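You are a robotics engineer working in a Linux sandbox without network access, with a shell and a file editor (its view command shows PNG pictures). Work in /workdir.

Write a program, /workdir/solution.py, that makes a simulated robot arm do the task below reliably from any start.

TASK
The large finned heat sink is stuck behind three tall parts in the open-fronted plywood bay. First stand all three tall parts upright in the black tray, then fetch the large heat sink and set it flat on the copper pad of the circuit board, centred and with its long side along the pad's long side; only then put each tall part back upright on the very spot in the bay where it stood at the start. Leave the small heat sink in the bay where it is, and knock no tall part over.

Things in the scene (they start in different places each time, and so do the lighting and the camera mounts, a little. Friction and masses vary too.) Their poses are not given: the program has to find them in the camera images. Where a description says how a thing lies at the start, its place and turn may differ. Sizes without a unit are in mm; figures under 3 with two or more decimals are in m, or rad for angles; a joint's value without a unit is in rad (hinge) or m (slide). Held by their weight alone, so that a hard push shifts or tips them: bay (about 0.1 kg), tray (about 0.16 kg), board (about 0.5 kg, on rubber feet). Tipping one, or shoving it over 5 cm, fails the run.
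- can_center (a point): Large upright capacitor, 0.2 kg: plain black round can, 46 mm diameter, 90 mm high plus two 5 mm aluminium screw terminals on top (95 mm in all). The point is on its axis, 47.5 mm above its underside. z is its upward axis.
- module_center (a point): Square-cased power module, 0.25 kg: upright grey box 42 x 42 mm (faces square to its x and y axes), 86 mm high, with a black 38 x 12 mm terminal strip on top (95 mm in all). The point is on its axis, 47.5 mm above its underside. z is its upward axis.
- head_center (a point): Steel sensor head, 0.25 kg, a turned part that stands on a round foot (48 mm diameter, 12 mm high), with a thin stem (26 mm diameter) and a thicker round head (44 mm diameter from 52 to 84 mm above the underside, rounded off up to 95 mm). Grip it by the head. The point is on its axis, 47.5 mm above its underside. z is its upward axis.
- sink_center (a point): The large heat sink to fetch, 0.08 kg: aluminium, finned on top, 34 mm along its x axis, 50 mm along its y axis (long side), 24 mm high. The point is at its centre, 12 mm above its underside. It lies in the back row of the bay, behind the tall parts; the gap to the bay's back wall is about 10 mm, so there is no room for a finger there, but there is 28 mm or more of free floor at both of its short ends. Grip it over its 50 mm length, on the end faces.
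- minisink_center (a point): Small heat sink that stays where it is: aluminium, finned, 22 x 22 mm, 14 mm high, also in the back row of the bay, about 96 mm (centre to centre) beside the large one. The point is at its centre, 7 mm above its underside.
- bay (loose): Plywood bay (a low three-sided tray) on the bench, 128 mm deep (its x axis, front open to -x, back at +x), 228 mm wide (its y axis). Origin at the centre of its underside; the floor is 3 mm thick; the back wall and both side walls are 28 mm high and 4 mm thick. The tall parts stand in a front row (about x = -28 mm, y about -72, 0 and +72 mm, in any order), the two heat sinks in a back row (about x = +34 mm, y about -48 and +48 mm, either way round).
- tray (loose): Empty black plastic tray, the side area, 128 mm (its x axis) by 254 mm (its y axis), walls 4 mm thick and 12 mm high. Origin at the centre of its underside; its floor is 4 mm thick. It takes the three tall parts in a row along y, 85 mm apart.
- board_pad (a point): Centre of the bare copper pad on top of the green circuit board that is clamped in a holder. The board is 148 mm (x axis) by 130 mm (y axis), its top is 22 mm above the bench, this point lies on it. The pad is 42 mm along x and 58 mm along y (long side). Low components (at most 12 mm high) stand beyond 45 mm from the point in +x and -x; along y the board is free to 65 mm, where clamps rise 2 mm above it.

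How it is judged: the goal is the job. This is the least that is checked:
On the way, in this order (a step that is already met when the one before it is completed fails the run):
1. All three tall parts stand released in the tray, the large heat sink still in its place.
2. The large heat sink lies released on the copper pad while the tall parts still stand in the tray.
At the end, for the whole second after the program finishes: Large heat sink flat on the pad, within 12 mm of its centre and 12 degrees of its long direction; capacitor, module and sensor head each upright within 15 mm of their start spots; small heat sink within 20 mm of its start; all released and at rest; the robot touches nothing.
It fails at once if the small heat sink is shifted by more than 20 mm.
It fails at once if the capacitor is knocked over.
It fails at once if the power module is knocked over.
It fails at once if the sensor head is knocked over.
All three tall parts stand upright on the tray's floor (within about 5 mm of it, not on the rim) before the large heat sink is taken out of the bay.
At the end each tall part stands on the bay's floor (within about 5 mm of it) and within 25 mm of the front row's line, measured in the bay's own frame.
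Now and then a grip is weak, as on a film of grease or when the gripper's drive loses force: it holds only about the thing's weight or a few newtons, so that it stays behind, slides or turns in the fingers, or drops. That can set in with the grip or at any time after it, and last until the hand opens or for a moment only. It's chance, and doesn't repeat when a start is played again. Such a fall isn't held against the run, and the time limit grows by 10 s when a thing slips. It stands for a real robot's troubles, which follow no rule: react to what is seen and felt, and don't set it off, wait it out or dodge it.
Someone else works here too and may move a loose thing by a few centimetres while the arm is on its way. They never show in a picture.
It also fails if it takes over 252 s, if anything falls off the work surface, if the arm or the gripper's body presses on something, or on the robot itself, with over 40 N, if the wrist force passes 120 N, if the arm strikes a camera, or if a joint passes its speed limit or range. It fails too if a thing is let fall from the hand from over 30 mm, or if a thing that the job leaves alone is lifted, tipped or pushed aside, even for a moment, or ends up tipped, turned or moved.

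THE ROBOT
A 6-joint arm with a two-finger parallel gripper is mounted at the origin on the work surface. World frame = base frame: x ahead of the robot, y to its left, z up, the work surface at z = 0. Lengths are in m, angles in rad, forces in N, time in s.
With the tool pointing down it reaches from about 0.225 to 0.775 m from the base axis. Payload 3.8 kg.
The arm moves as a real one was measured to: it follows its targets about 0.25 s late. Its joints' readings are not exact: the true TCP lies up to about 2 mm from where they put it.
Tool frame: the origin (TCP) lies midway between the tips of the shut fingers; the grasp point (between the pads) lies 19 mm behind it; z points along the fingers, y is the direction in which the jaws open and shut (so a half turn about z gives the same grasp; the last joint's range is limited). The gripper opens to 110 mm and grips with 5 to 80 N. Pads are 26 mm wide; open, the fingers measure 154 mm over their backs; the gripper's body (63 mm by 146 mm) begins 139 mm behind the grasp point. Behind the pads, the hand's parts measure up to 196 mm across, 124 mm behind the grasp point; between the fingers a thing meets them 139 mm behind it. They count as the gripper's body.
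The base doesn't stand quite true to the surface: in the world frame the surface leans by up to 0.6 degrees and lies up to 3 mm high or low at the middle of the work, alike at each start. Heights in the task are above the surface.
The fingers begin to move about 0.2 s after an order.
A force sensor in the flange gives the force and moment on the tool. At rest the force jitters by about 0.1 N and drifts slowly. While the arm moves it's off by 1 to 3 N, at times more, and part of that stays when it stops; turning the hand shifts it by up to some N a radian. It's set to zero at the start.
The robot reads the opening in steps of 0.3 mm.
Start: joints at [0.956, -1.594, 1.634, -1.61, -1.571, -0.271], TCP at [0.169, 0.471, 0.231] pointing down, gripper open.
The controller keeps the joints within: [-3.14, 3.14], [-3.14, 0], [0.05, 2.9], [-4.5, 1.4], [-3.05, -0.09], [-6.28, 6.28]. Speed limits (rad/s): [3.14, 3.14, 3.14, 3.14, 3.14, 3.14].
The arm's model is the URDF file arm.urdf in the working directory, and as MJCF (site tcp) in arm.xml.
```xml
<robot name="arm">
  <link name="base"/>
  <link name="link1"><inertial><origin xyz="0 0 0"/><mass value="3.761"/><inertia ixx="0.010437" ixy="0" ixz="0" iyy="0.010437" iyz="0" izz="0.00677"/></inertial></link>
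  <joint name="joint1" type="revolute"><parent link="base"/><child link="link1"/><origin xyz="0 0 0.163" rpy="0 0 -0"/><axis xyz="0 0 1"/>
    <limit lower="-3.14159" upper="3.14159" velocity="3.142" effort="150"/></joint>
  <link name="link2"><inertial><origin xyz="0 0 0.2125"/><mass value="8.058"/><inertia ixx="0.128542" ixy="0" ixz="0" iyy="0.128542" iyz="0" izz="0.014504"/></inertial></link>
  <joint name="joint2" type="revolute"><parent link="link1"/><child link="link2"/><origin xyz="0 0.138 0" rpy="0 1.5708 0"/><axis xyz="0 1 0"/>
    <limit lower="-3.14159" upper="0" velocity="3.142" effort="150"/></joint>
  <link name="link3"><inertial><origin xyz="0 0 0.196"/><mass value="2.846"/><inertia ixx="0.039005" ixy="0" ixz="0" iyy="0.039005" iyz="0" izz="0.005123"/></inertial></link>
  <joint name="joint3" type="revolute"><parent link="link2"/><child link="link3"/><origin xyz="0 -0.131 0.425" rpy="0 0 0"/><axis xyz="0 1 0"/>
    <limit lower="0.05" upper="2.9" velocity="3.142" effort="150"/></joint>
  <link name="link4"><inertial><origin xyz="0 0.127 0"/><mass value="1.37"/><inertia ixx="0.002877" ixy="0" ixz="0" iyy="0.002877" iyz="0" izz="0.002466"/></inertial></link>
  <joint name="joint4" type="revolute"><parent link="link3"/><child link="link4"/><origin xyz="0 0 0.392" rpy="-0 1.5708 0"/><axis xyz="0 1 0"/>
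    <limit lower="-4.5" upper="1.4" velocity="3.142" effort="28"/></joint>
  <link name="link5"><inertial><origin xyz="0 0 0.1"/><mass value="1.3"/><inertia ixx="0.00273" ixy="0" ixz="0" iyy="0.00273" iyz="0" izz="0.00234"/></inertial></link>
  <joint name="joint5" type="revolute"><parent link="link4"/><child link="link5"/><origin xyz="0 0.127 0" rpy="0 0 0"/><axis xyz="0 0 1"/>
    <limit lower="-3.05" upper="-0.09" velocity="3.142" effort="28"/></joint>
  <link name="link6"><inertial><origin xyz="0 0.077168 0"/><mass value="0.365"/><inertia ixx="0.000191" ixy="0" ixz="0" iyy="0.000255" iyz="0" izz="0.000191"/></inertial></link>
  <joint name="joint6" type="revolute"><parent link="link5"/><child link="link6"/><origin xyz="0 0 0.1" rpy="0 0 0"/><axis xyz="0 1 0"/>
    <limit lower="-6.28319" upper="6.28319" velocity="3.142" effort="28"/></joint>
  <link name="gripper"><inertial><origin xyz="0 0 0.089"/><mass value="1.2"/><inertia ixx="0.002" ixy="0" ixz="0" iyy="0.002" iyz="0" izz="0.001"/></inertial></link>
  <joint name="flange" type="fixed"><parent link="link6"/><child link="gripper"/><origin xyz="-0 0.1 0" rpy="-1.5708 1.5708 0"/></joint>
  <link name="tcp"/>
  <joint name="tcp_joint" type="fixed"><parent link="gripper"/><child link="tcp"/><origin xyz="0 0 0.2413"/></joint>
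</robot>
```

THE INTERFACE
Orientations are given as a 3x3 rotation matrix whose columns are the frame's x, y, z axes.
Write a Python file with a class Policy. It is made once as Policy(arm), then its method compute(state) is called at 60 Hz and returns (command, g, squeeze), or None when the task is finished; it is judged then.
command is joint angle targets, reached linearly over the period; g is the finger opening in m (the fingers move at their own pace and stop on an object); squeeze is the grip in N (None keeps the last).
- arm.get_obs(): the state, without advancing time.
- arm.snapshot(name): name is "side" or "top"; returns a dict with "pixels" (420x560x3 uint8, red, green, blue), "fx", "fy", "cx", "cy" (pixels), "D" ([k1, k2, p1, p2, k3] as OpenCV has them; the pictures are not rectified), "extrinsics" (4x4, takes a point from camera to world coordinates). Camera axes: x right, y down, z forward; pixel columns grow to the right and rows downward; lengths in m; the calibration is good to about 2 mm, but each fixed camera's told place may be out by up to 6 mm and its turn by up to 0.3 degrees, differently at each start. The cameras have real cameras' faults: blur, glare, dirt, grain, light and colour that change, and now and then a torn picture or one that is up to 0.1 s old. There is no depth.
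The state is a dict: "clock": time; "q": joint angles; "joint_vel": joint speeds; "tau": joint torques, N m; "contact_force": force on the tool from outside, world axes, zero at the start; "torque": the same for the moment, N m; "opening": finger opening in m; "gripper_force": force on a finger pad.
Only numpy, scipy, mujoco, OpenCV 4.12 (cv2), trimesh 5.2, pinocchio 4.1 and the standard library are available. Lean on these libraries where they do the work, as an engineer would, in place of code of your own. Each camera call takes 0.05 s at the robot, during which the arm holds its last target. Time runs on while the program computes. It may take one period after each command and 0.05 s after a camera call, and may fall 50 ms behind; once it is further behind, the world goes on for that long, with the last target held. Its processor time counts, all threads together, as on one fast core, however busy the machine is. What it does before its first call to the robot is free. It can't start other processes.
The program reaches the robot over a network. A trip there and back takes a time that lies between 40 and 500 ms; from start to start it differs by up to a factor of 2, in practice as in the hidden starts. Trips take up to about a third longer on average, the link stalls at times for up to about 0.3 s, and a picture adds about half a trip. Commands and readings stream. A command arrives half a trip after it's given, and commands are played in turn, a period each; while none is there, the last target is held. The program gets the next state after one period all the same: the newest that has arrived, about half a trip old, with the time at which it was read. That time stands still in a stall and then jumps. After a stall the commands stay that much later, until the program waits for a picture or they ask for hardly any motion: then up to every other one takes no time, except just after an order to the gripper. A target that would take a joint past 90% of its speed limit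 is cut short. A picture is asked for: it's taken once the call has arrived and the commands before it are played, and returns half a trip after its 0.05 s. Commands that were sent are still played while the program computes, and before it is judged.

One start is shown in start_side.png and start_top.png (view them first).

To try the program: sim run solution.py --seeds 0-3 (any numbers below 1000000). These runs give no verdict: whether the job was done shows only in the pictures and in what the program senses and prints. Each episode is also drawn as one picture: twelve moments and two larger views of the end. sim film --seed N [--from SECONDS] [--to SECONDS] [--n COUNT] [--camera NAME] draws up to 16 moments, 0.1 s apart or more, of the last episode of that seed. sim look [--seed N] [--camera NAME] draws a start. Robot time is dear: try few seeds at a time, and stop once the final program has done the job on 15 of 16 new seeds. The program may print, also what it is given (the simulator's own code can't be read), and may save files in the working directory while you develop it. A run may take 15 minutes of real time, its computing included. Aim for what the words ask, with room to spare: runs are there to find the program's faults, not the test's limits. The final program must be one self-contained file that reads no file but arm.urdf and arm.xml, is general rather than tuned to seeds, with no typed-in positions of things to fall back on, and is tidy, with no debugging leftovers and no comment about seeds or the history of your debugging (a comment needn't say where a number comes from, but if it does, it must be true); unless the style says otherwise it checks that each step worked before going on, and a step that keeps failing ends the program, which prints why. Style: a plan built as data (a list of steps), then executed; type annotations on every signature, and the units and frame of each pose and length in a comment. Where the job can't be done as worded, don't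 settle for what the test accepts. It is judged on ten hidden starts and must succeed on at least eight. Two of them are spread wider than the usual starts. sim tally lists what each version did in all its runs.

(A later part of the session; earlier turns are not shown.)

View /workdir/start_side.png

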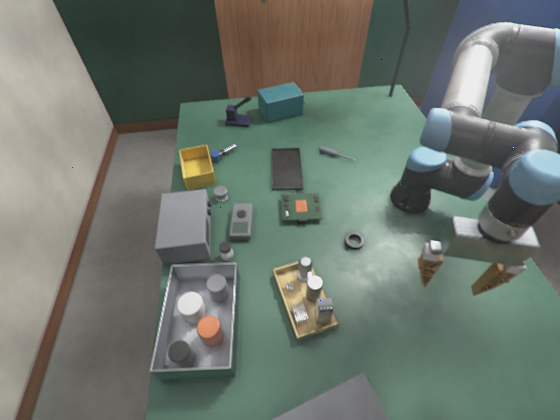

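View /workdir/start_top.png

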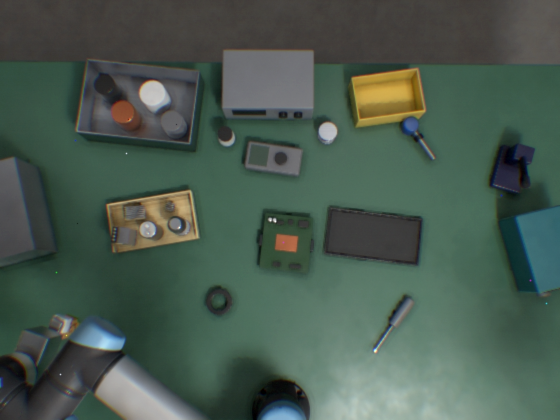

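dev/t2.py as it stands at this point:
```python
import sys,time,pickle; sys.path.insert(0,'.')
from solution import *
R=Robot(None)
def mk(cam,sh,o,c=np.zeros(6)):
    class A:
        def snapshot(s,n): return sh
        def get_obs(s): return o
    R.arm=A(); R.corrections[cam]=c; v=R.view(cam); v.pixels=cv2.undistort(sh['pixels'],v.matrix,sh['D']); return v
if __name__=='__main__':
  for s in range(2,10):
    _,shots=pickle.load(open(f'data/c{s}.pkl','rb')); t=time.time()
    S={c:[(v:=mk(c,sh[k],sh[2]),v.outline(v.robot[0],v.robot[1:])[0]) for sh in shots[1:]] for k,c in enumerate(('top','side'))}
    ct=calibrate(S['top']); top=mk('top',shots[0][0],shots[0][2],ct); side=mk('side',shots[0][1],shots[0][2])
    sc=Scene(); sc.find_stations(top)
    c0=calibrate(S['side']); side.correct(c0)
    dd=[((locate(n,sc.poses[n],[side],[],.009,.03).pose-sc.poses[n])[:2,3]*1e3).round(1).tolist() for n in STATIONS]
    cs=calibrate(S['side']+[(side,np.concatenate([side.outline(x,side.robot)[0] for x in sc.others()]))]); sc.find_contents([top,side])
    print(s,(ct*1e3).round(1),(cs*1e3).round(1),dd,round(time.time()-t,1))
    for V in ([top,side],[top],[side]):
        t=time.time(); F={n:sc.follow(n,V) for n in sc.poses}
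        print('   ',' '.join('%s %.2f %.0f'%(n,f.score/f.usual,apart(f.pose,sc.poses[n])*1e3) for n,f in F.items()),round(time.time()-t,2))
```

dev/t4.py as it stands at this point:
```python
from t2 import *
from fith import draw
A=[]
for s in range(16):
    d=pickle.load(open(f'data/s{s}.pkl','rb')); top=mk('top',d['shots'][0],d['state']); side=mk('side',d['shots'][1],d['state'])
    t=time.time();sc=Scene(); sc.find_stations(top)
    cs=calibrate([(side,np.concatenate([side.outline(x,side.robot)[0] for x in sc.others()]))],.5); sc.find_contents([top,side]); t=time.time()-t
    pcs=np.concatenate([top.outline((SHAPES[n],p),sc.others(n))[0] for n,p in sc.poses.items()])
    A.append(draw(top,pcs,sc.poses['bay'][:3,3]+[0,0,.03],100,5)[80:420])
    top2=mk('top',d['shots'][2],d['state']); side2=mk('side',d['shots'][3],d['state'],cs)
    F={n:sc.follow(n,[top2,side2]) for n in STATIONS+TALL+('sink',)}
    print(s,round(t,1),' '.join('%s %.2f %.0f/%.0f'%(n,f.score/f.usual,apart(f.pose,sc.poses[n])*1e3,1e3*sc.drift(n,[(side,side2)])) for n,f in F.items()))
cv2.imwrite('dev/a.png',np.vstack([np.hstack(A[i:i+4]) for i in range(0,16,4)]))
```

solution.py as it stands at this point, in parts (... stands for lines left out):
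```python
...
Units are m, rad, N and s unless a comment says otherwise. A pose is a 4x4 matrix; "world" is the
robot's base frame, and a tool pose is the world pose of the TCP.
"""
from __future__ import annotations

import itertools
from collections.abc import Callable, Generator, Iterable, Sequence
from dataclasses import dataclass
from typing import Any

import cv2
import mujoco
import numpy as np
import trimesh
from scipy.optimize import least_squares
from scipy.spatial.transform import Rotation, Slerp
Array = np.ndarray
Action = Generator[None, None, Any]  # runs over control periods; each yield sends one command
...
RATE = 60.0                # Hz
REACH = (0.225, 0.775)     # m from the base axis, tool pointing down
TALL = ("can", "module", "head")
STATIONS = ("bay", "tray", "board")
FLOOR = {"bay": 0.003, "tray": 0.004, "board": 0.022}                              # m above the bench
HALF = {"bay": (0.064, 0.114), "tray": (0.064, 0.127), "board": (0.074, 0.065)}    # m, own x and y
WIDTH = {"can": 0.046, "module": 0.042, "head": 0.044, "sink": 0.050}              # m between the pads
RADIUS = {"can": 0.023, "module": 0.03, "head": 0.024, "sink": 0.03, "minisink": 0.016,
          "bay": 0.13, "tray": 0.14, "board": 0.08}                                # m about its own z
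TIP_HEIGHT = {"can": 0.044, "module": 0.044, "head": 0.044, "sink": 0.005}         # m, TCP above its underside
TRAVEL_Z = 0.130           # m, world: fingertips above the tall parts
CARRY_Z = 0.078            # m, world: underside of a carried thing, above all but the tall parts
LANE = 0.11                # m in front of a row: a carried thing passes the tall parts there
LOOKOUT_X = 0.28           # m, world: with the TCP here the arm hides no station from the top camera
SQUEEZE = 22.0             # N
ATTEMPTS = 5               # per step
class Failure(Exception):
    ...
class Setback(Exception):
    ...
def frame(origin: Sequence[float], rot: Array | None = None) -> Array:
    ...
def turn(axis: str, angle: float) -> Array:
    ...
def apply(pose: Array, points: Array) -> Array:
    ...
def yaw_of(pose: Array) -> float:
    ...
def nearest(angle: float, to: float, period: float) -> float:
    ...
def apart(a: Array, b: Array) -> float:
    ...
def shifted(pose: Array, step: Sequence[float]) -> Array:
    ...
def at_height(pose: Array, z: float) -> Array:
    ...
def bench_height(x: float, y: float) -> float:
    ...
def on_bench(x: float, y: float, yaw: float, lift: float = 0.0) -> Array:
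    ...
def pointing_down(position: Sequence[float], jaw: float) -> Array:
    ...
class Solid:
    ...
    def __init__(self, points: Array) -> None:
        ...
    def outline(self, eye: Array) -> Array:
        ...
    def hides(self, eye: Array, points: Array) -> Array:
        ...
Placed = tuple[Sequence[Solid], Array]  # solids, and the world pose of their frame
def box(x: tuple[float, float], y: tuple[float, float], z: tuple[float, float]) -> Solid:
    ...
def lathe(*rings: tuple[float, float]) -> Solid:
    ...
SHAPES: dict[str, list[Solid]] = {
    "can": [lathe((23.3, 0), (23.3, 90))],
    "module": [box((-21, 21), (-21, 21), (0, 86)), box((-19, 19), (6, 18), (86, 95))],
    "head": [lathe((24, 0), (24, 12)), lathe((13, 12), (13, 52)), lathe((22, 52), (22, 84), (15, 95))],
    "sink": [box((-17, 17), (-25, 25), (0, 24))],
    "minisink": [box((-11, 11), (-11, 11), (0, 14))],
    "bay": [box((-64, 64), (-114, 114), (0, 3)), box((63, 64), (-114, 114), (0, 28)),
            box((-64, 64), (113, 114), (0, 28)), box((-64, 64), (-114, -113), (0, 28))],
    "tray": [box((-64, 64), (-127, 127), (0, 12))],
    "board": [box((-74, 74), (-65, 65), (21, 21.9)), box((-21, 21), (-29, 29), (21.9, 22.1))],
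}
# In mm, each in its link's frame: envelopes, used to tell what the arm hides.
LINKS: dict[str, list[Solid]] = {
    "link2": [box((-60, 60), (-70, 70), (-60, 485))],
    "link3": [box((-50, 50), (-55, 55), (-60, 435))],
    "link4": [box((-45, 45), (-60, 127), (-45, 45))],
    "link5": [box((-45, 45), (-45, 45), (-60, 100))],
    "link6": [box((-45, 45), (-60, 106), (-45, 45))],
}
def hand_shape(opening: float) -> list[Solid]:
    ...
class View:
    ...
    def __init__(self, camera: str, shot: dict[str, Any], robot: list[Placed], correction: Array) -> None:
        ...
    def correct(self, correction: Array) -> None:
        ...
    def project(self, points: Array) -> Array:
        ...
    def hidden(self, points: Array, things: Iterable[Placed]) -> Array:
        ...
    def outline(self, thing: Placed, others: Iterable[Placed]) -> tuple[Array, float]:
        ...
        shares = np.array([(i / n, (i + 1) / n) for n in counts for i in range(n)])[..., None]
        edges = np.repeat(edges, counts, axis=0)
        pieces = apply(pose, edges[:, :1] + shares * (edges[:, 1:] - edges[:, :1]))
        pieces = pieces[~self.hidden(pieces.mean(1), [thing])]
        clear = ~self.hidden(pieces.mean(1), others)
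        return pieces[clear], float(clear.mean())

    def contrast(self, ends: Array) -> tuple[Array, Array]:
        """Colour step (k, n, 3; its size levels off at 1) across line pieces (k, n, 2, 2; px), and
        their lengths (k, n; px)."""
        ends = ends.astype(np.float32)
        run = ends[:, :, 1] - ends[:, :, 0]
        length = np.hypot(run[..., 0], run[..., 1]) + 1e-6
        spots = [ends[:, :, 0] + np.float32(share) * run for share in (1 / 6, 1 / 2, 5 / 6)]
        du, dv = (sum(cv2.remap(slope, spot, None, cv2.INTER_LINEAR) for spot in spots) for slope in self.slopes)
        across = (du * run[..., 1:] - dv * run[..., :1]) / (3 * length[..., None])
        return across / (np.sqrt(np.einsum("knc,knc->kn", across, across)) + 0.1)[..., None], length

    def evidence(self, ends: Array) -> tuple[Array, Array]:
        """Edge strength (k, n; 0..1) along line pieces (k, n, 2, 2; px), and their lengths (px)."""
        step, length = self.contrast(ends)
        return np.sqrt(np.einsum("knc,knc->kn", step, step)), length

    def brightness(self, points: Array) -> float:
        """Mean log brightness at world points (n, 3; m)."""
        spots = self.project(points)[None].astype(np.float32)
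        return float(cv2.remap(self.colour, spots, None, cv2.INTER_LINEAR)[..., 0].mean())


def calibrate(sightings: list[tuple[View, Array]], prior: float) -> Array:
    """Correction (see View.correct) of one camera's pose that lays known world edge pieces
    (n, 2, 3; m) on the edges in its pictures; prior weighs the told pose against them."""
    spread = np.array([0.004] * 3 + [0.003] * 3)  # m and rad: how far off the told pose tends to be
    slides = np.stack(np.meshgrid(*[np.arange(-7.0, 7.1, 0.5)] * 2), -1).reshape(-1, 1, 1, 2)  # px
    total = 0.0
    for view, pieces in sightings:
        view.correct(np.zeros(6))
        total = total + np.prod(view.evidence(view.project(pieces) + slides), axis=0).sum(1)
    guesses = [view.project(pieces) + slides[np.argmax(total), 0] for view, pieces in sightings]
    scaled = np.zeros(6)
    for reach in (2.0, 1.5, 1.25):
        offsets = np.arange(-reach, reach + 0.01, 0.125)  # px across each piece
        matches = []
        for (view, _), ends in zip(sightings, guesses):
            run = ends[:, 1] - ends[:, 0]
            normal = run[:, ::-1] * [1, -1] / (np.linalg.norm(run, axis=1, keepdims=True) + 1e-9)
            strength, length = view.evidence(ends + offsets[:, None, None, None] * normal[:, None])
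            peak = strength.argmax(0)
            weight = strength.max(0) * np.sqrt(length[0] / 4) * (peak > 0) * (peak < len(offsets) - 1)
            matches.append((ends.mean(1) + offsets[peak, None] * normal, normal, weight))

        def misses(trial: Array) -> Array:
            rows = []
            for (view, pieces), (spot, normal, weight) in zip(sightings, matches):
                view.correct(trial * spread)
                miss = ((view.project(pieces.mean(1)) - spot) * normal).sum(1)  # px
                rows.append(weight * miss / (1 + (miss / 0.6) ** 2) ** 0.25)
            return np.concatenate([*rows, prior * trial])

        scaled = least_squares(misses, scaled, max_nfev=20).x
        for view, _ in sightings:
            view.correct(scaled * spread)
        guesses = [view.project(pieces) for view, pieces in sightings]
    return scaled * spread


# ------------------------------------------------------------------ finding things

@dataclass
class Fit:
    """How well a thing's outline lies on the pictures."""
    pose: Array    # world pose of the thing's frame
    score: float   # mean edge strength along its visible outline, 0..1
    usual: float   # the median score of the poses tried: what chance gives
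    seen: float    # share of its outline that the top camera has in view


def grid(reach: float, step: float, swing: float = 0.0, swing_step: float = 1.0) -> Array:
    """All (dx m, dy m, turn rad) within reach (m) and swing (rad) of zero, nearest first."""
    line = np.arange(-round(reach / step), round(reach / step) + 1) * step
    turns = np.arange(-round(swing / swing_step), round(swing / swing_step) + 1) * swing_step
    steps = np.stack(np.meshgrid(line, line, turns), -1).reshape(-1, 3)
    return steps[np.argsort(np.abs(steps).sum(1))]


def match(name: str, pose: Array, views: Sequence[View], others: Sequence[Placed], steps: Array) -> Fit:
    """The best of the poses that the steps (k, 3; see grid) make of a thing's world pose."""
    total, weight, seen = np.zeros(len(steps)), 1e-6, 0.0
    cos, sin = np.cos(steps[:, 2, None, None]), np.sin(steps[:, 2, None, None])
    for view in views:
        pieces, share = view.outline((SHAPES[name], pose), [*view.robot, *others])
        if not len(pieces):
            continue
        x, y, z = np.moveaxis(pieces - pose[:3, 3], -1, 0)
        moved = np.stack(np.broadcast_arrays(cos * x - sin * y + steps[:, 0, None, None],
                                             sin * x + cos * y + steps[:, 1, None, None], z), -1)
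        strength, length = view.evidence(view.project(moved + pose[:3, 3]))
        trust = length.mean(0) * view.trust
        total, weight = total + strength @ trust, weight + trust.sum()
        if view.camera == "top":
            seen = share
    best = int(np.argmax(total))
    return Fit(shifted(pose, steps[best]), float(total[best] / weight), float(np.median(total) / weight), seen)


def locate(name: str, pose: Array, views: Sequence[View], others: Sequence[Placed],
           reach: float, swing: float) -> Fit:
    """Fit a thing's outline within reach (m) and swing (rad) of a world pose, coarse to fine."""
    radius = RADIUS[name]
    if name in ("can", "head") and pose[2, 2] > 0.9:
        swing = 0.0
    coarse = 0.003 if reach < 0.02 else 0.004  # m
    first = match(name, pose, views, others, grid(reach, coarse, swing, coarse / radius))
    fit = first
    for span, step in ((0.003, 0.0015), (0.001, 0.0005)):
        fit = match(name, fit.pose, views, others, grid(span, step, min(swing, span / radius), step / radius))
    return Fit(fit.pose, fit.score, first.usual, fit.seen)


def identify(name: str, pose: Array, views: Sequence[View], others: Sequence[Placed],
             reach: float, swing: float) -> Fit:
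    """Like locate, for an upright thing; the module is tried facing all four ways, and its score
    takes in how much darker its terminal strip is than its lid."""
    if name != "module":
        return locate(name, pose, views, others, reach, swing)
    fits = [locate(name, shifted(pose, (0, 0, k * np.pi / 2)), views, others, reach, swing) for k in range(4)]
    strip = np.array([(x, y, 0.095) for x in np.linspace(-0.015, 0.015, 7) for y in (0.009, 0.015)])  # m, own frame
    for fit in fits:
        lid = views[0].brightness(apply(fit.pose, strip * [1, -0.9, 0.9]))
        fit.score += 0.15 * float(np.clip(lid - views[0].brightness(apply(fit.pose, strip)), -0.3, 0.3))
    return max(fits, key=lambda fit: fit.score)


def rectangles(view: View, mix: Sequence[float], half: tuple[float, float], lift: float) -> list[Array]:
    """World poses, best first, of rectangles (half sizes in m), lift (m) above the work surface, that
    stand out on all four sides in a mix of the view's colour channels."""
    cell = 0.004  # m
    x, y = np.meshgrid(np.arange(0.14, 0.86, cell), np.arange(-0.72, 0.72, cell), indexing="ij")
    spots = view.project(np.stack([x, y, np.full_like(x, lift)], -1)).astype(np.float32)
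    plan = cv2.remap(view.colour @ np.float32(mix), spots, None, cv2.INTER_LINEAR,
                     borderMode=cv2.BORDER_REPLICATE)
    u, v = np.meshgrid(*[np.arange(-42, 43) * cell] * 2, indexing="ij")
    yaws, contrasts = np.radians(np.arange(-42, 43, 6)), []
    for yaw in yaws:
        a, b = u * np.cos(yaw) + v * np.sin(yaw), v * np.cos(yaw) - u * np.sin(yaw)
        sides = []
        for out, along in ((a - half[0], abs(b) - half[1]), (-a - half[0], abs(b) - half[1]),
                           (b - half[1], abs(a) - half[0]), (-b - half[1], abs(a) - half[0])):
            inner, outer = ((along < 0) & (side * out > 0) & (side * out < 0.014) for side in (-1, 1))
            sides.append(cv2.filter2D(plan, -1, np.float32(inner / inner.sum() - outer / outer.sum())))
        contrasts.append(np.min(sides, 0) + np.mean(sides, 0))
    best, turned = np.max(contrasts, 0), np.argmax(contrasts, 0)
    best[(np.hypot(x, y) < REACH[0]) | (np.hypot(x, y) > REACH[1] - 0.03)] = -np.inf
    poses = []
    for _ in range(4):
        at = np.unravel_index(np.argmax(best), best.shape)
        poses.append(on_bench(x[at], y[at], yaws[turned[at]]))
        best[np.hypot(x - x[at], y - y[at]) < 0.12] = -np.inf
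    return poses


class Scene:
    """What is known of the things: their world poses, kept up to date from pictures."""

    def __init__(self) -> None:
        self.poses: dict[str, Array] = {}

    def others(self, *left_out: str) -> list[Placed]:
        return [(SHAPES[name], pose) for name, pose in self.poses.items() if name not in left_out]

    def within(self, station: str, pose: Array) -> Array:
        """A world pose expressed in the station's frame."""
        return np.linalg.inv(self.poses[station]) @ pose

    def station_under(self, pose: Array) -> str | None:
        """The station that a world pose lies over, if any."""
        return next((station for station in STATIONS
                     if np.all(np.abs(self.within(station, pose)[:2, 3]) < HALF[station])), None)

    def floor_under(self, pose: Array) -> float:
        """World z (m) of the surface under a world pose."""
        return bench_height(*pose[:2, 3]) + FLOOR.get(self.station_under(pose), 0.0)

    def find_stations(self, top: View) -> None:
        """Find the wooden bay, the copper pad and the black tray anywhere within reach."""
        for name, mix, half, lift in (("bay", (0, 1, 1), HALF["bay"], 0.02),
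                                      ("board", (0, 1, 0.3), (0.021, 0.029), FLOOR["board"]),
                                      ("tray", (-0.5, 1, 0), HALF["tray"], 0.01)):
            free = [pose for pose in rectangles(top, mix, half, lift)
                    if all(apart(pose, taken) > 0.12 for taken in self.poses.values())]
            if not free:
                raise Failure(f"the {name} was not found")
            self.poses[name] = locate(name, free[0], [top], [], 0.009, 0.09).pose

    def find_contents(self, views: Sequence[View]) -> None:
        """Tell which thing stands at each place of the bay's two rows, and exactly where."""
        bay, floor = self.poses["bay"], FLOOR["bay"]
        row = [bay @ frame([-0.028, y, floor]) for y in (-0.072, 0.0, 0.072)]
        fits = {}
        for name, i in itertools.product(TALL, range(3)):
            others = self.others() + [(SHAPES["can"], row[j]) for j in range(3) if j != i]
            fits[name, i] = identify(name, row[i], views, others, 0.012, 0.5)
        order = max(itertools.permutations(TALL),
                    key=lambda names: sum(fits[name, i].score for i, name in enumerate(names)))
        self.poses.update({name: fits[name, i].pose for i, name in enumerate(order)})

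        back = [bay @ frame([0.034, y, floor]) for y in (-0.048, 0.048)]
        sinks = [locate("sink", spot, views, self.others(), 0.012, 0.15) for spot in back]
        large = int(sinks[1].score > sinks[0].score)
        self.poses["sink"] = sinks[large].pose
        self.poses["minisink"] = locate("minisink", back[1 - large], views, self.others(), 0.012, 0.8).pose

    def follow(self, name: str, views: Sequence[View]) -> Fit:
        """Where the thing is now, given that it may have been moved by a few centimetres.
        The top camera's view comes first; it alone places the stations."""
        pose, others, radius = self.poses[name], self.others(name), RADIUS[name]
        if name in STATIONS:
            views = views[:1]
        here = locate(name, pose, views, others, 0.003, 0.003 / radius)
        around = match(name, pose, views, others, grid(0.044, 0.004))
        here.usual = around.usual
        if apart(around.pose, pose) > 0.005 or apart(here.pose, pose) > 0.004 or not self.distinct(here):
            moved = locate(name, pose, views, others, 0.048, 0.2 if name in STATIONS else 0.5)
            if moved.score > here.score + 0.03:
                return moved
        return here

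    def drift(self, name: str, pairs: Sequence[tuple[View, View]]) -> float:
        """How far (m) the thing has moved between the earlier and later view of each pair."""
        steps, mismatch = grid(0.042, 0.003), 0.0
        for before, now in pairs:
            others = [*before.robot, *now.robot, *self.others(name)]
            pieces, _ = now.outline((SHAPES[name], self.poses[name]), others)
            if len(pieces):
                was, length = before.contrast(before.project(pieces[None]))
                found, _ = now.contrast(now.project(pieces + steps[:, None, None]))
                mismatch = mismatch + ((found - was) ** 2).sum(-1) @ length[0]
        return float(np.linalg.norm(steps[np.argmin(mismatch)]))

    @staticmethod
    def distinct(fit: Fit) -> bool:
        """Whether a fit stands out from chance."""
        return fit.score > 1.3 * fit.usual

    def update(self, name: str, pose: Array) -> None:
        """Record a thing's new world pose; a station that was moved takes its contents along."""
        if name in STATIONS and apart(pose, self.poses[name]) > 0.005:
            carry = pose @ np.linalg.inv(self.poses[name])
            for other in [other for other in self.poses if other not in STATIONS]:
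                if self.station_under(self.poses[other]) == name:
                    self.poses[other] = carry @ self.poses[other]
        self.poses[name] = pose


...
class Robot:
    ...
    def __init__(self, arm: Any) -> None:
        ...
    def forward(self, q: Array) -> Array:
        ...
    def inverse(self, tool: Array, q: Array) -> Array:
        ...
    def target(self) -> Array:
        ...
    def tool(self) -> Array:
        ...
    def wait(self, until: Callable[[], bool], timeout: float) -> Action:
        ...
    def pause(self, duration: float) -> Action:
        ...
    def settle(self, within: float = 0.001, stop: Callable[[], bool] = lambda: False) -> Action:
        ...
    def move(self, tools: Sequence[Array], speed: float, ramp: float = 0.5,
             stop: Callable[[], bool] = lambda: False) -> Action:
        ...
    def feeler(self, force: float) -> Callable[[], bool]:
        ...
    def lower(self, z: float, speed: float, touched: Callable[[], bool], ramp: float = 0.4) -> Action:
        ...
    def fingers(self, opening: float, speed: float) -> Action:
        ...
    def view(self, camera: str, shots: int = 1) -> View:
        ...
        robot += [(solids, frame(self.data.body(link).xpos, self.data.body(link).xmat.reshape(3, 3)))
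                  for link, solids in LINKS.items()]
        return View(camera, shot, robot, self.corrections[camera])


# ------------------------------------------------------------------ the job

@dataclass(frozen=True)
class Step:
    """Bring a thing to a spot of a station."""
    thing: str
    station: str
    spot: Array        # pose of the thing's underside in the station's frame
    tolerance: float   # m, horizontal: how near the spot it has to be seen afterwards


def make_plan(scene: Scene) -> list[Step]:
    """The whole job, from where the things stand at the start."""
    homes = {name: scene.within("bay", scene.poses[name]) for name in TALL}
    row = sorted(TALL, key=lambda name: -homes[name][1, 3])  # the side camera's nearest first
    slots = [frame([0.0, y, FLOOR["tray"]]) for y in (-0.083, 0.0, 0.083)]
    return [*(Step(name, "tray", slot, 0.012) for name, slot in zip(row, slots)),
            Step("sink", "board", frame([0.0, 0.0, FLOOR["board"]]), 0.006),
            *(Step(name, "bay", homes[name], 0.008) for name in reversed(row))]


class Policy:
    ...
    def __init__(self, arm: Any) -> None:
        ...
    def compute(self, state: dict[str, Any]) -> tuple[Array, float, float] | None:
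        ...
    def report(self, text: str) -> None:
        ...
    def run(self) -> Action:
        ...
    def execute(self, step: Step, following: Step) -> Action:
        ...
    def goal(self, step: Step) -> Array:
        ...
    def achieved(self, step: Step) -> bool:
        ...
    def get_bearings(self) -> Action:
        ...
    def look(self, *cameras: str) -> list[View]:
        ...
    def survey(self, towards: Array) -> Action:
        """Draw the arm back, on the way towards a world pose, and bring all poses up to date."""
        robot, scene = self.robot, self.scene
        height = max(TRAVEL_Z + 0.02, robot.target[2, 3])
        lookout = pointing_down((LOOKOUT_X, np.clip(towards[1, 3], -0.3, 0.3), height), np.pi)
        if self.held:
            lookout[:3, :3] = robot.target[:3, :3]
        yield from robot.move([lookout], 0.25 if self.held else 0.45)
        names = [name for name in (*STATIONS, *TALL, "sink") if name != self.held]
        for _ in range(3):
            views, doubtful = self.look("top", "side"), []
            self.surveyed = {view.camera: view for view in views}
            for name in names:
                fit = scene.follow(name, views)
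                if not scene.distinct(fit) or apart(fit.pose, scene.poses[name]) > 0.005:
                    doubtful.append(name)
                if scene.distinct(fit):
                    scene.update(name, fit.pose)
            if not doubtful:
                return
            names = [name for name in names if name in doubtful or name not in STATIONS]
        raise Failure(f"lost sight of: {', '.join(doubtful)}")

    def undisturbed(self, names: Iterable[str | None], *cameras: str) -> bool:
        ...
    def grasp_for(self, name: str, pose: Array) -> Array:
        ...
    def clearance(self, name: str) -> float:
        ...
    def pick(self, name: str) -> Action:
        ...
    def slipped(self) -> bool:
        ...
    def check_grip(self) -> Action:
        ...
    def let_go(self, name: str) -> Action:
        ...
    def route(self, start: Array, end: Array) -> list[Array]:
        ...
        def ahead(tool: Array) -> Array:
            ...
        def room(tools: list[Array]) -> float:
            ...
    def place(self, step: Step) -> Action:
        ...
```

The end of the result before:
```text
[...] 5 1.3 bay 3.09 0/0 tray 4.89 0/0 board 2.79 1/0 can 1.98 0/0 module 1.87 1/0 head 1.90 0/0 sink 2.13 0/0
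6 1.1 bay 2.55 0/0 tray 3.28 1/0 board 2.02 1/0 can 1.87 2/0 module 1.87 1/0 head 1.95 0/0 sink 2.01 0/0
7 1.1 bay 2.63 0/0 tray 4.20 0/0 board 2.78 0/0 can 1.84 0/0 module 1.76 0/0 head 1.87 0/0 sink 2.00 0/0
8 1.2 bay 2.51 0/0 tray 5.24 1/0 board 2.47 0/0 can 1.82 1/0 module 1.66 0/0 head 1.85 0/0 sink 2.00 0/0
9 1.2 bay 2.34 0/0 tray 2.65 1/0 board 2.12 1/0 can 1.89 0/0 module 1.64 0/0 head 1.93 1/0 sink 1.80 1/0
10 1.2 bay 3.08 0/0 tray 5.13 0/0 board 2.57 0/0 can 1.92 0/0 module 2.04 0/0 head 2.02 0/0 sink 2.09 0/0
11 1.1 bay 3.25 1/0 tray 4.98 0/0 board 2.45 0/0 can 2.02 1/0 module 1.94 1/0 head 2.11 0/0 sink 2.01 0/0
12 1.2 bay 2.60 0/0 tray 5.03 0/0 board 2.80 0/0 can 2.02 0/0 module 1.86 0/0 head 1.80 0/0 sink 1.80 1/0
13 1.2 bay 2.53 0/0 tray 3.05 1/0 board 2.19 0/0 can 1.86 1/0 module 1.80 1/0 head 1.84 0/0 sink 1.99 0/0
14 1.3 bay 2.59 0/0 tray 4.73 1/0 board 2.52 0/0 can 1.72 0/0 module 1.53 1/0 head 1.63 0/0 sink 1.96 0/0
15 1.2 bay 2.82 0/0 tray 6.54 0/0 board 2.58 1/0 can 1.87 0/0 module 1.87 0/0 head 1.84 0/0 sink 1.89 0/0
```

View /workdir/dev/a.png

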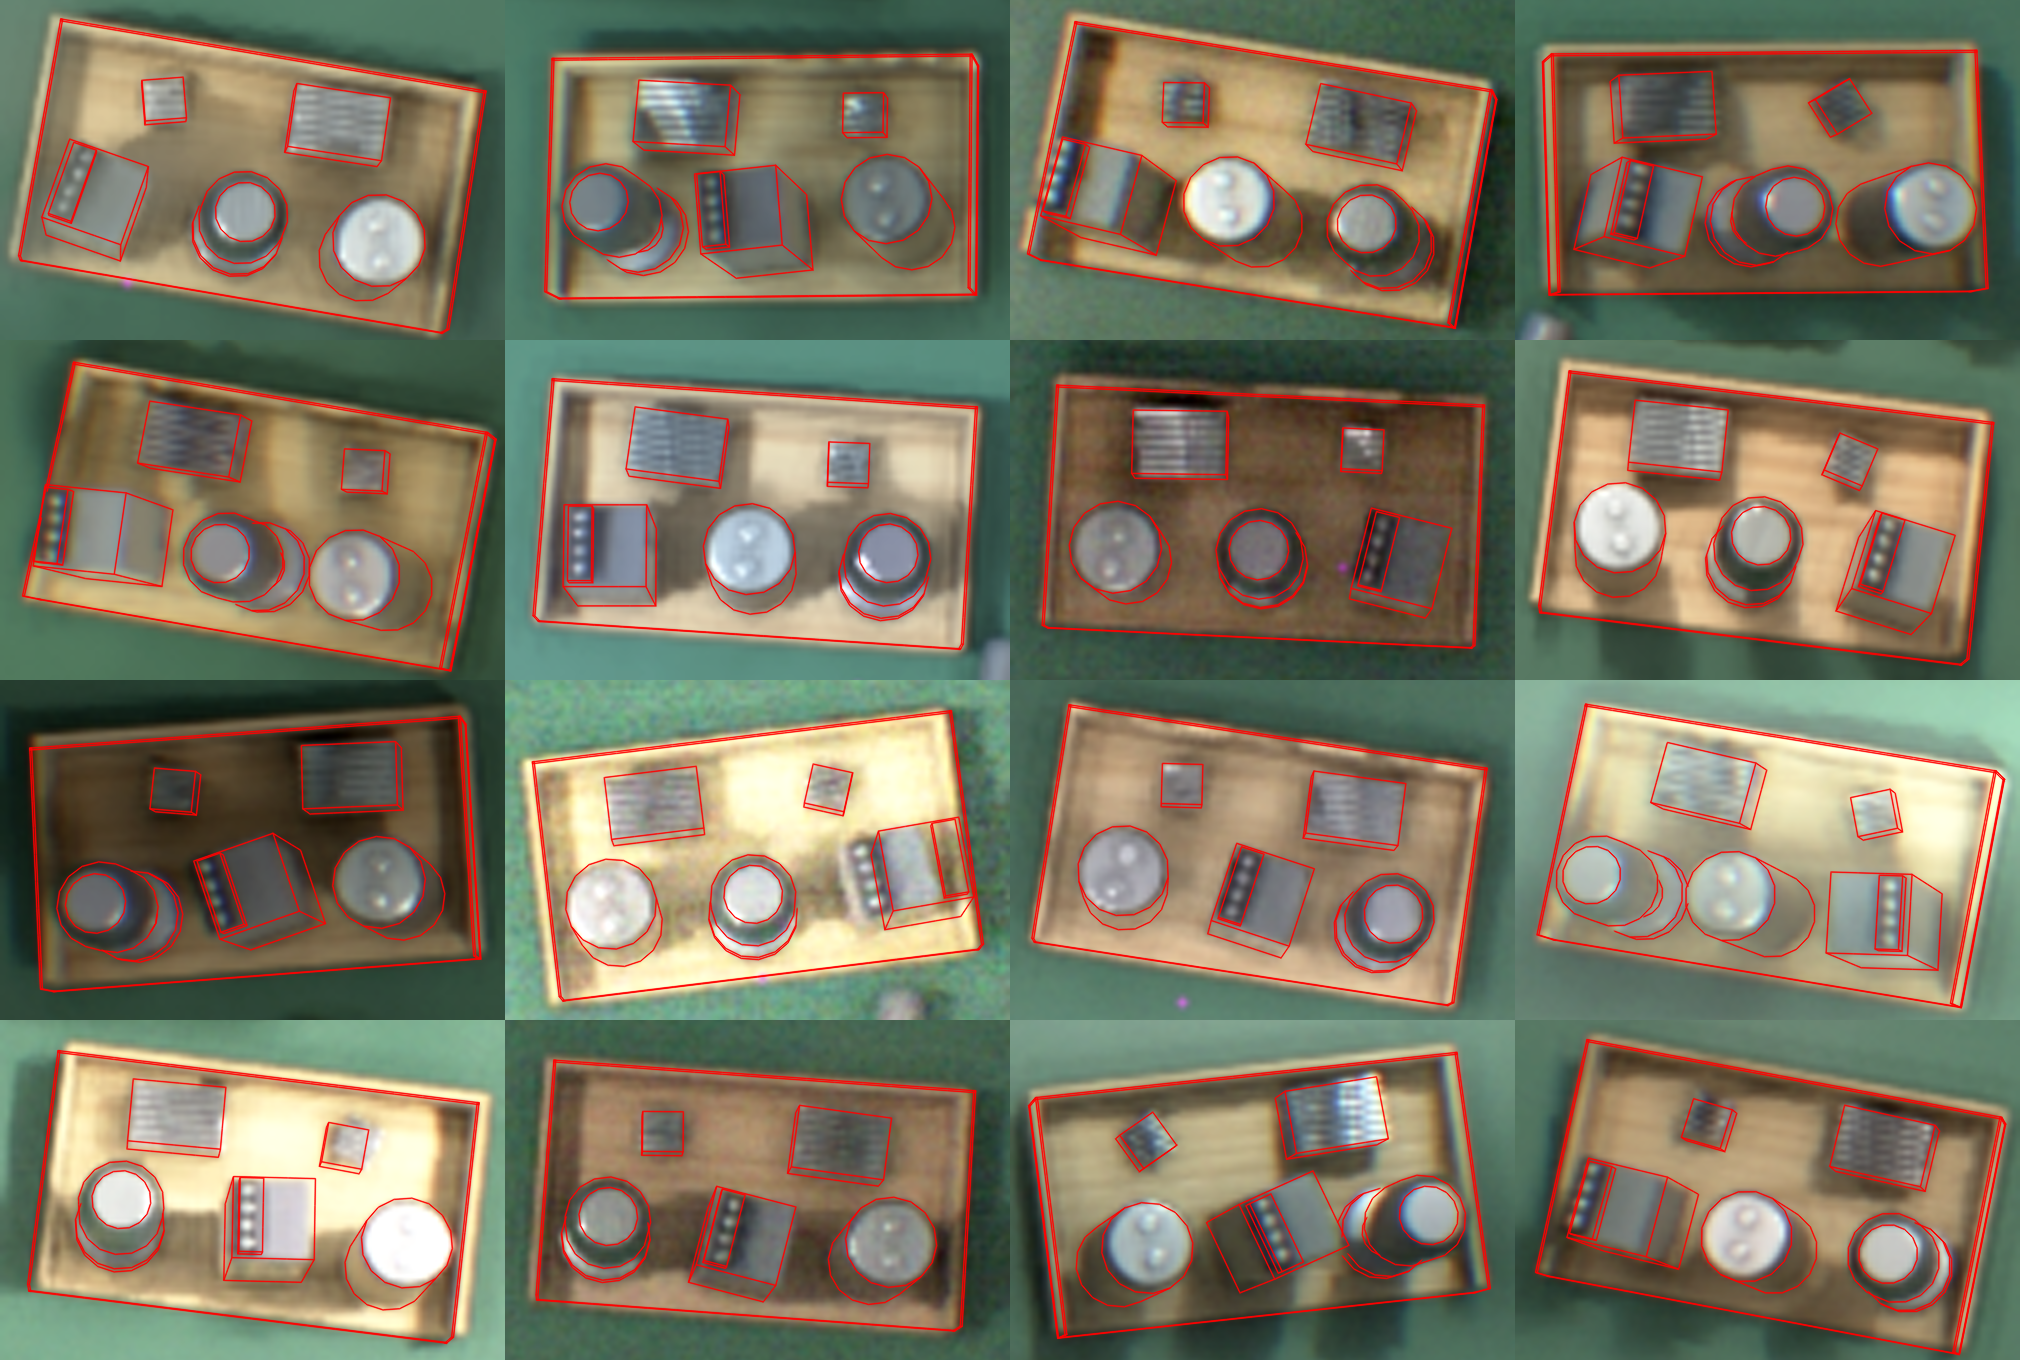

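```bash
cd /workdir; cat > dev/ed.py <<'E'
class Ed:
    def __init__(s,f='solution.py'): s.f=f; s.t=open(f).read()
    def rep(s,a,b):
        assert s.t.count(a)==1,(s.t.count(a),a); s.t=s.t.replace(a,b)
    def between(s,a,b,new):
        i=s.t.index(a); j=s.t.index(b,i); s.t=s.t[:i]+new+s.t[j:]
    def save(s): open(s.f,'w').write(s.t)
E
python - <<'E'
import sys; sys.path.insert(0,'dev')
from ed import Ed
e=Ed(); rep,between=e.rep,e.between
between('    def brightness(','def calibrate','''    def colours(self, points: Array) -> Array:
        """Colour channels (k, n, 3) at world points (k, n, 3; m)."""
        return cv2.remap(self.colour, self.project(points).astype(np.float32), None, cv2.INTER_LINEAR)


''')
rep('''# In mm, each in its link's frame''','''

def patch(xs: Iterable[float], ys: Iterable[float], z: float) -> Array:
    """Grid of points (n, 3; m) from coordinates in mm."""
    return np.array(list(itertools.product(xs, ys, [z]))) / 1000


# Points on each grey thing's top, in its own frame: the lighter ones, then the darker ones if any.
TOPS: dict[str, tuple[Array, ...]] = {
    "can": (patch((-13, 0, 13), (-13, 0, 13), 90),),
    "module": (patch((-15, -5, 5, 15), (-15, -8, -1), 86), patch(range(-15, 16, 5), (9, 15), 95)),
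    "head": (patch((-7, 0, 7), (-7, 0, 7), 95), patch((-13.5, 13.5), (-13.5, 13.5), 89)),
    "sink": (patch((-12, 0, 12), (-20, -7, 7, 20), 24),),
    "minisink": (patch((-6, 6), (-6, 6), 14),),
}
# In mm, each in its link's frame''')
between('@dataclass\nclass Fit','def grid','''@dataclass
class Fit:
    """How well a thing's model lies on the pictures."""
    pose: Array    # world pose of the thing's frame
    score: float   # its edge strength, with credit for looking right from above
    edges: float   # mean edge strength along its visible outline, 0..1
    usual: float   # the median edge strength of the poses tried: what chance gives

    @property
    def distinct(self) -> bool:
        return self.edges > 1.3 * self.usual


''')
between('def match(','def rectangles','''def match(name: str, pose: Array, views: Sequence[View], others: Sequence[Placed], steps: Array) -> Fit:
    """The best of the poses that the steps (k, 3; see grid) make of a thing's world pose."""
    dx, dy, cos, sin = steps[:, :1], steps[:, 1:2], np.cos(steps[:, 2:]), np.sin(steps[:, 2:])

    def stepped(points: Array) -> Array:
        x, y, z = (points.reshape(-1, 3) - pose[:3, 3]).T
        moved = np.stack(np.broadcast_arrays(cos * x - sin * y + dx, sin * x + cos * y + dy, z), -1)
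        return (moved + pose[:3, 3]).reshape(-1, *points.shape)

    total, weight, credit = np.zeros(len(steps)), 1e-6, 0.0
    for view in views:
        pieces, share = view.outline((SHAPES[name], pose), [*view.robot, *others])
        if not len(pieces):
            continue
        strength, length = view.evidence(view.project(stepped(pieces)), EMPHASIS.get(name, (1, 1, 1)))
        trust = length.mean(0) * view.trust
        total, weight = total + strength @ trust, weight + trust.sum()
        if view.camera == "top" and name in TOPS and pose[2, 2] > 0.9 and share > 0.5:
            light, *dark = (view.colours(stepped(apply(pose, points))) for points in TOPS[name])
            tint = np.linalg.norm(np.concatenate([light, *dark], axis=1)[..., 1:], axis=-1)
            credit = -0.6 * np.clip(tint - 0.2, 0.0, 0.3).mean(1)
            if dark:
                credit += 0.15 * (np.clip(light[..., 0].mean(1) - dark[0][..., 0].mean(1), -0.2, 0.3) - 0.2)
    edges = total / weight
    best = int(np.argmax(edges + credit))
    return Fit(shifted(pose, steps[best]), float((edges + credit)[best]), float(edges[best]), float(np.median(edges)))


def locate(name: str, pose: Array, views: Sequence[View], others: Sequence[Placed],
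           reach: float, swing: float) -> Fit:
    """Fit a thing within reach (m) and swing (rad) of a world pose, coarse to fine."""
    radius = RADIUS[name]
    if name in ("can", "head") and pose[2, 2] > 0.9:
        swing = 0.0
    coarse = 0.003 if reach < 0.02 else 0.004  # m
    fit = first = match(name, pose, views, others, grid(reach, coarse, swing, coarse / radius))
    for span, step in ((0.003, 0.0015), (0.001, 0.0005)):
        fit = match(name, fit.pose, views, others, grid(span, step, min(swing, span / radius), step / radius))
    return replace(fit, usual=first.usual)


''')
rep('from dataclasses import dataclass','from dataclasses import dataclass, replace')
rep('''identify(name, row[i], views, others, 0.012, 0.5)''','''locate(name, row[i], views, others, 0.012, 0.5)
            if name == "module":  # its terminal strip may face either way
                flipped = locate(name, shifted(row[i], (0, 0, np.pi)), views, others, 0.012, 0.5)
                fits[name, i] = max(fits[name, i], flipped, key=lambda fit: fit.score)''')
between('    @staticmethod\n    def distinct','    def update','')
rep('not self.distinct(here)','not here.distinct')
e.t=e.t.replace('scene.distinct(fit)','fit.distinct')
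rep('def contrast(self, ends: Array) ->','def contrast(self, ends: Array, emphasis: Sequence[float] = (1, 1, 1)) ->')
rep('''their lengths (k, n; px)."""''','''their lengths (k, n; px). The emphasis weighs the three colour channels."""''')
rep('/ (3 * length[..., None])','/ (3 * length[..., None]) * np.float32(emphasis)')
rep('def evidence(self, ends: Array) ->','def evidence(self, ends: Array, emphasis: Sequence[float] = (1, 1, 1)) ->')
rep('step, length = self.contrast(ends)','step, length = self.contrast(ends, emphasis)')
rep('''# In mm, each in its link's frame''','''# Weights of brightness, redness and yellowness in a thing's edges, where they are not equal: the
# bay's own shadows make brightness edges just inside its walls.
EMPHASIS = {"bay": (0.15, 1.0, 0.5)}
# In mm, each in its link's frame''')
e.save()
E
OMP_NUM_THREADS=1 python dev/t4.py
cat > dev/t5.py <<'E'
from t2 import *
import solution as S
D=[]
for s in range(16):
    d=pickle.load(open(f'data/s{s}.pkl','rb')); top=mk('top',d['shots'][0],d['state']); side=mk('side',d['shots'][1],d['state'])
    sc=Scene(); sc.find_stations(top)
    calibrate([(side,np.concatenate([side.outline(x,side.robot)[0] for x in sc.others()]))],.5); sc.find_contents([top,side]); D.append((sc,top,side))
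def ev(n): return round(np.mean([locate(n,sc.poses[n],[top],sc.others(n),.003,.003/RADIUS[n]).edges for sc,top,side in D]),4)
for a in (63,64,65,66,67):
    r=[]
    for b in (113,114,115,116,117):
        SHAPES['bay']=[box((-a,a),(-b,b),(0,3)),box((a-1,a),(-b,b),(0,28)),box((-a,a),(b-1,b),(0,28)),box((-a,a),(-b,1-b),(0,28))]; r.append(float(ev('bay')))
    print(a,r)
for y in (3,4,5,6,7,8,9):
    SHAPES['module']=[box((-21, 21), (-21, 21), (0, 86)), box((-19, 19), (y, y+12), (86, 95))]; print(y,ev('module'))
for r in (13,14,15,16,17):
    SHAPES['head'][2]=lathe((22, 52), (22, 84), (r, 95)); print(r,ev('head'))
E
OMP_NUM_THREADS=1 python dev/t5.py
```

View /workdir/dev/a.png

```text
0 1.1 bay 3.98 0/0 tray 4.87 0/0 board 2.83 0/0 can 2.01 0/0 module 1.65 0/0 head 2.27 0/0 sink 2.27 0/0
1 1.1 bay 4.27 0/0 tray 6.11 0/0 board 2.86 0/0 can 1.80 0/0 module 1.72 0/0 head 1.65 0/0 sink 1.74 0/0
2 1.2 bay 2.85 0/0 tray 2.73 0/0 board 1.93 2/0 can 1.78 1/0 module 1.83 0/0 head 1.68 0/0 sink 1.87 1/0
3 1.2 bay 3.48 1/0 tray 5.27 1/0 board 2.59 0/0 can 1.82 0/0 module 1.41 0/0 head 1.68 0/0 sink 1.75 0/0
4 1.4 bay 4.50 0/0 tray 5.84 0/0 board 2.42 1/3 can 1.68 1/0 module 2.00 0/0 head 1.79 1/0 sink 1.70 0/0
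5 1.2 bay 4.72 0/0 tray 4.89 0/0 board 2.79 1/0 can 1.94 0/0 module 1.79 0/0 head 1.93 0/0 sink 2.06 0/0
6 1.1 bay 3.49 1/0 tray 3.28 1/0 board 2.02 1/0 can 1.90 2/0 module 1.93 1/0 head 2.00 0/0 sink 2.04 0/0
7 1.0 bay 3.63 0/0 tray 4.20 0/0 board 2.78 0/0 can 1.83 0/0 module 1.82 0/0 head 1.90 0/0 sink 1.98 0/0
8 1.3 bay 3.53 0/0 tray 5.24 1/0 board 2.47 0/0 can 1.87 0/0 module 1.70 0/0 head 1.89 0/0 sink 2.01 0/0
9 1.3 bay 2.74 1/0 tray 2.65 1/0 board 2.12 1/0 can 1.87 1/0 module 1.65 1/0 head 1.97 1/0 sink 1.81 0/0
10 1.2 bay 4.46 0/0 tray 5.13 0/0 board 2.57 0/0 can 1.91 1/0 module 2.08 1/0 head 2.06 0/0 sink 2.10 1/0
11 1.1 bay 3.77 0/0 tray 4.98 0/0 board 2.45 0/0 can 1.98 1/0 module 1.83 1/0 head 2.04 0/0 sink 1.84 0/0
12 1.1 bay 3.35 2/0 tray 5.03 0/0 board 2.80 0/0 can 2.03 0/0 module 1.87 0/0 head 1.84 0/0 sink 1.83 0/0
13 1.2 bay 3.40 0/0 tray 3.05 1/0 board 2.19 0/0 can 1.86 1/0 module 1.81 0/0 head 1.88 0/0 sink 1.99 0/0
14 1.1 bay 3.70 0/0 tray 4.73 1/0 board 2.52 0/0 can 1.72 0/0 module 1.49 0/0 head 1.63 1/0 sink 1.89 0/0
15 1.2 bay 4.41 0/0 tray 6.54 0/0 board 2.58 1/0 can 1.88 0/0 module 1.94 1/0 head 1.87 0/0 sink 1.92 0/0
63 [0.5205, 0.5374, 0.5532, 0.563, 0.5662]
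64 [0.5493, 0.5665, 0.5828, 0.5931, 0.5965]
65 [0.5769, 0.5944, 0.6112, 0.6215, 0.6249]
66 [0.5967, 0.6143, 0.6313, 0.6416, 0.6449]
67 [0.6081, 0.6257, 0.6429, 0.6532, 0.6563]
3 0.5128
4 0.5138
5 0.5159
6 0.5181
7 0.5201
8 0.5215
9 0.5219
13 0.582
14 0.5915
15 0.5967
16 0.5966
17 0.5911
```

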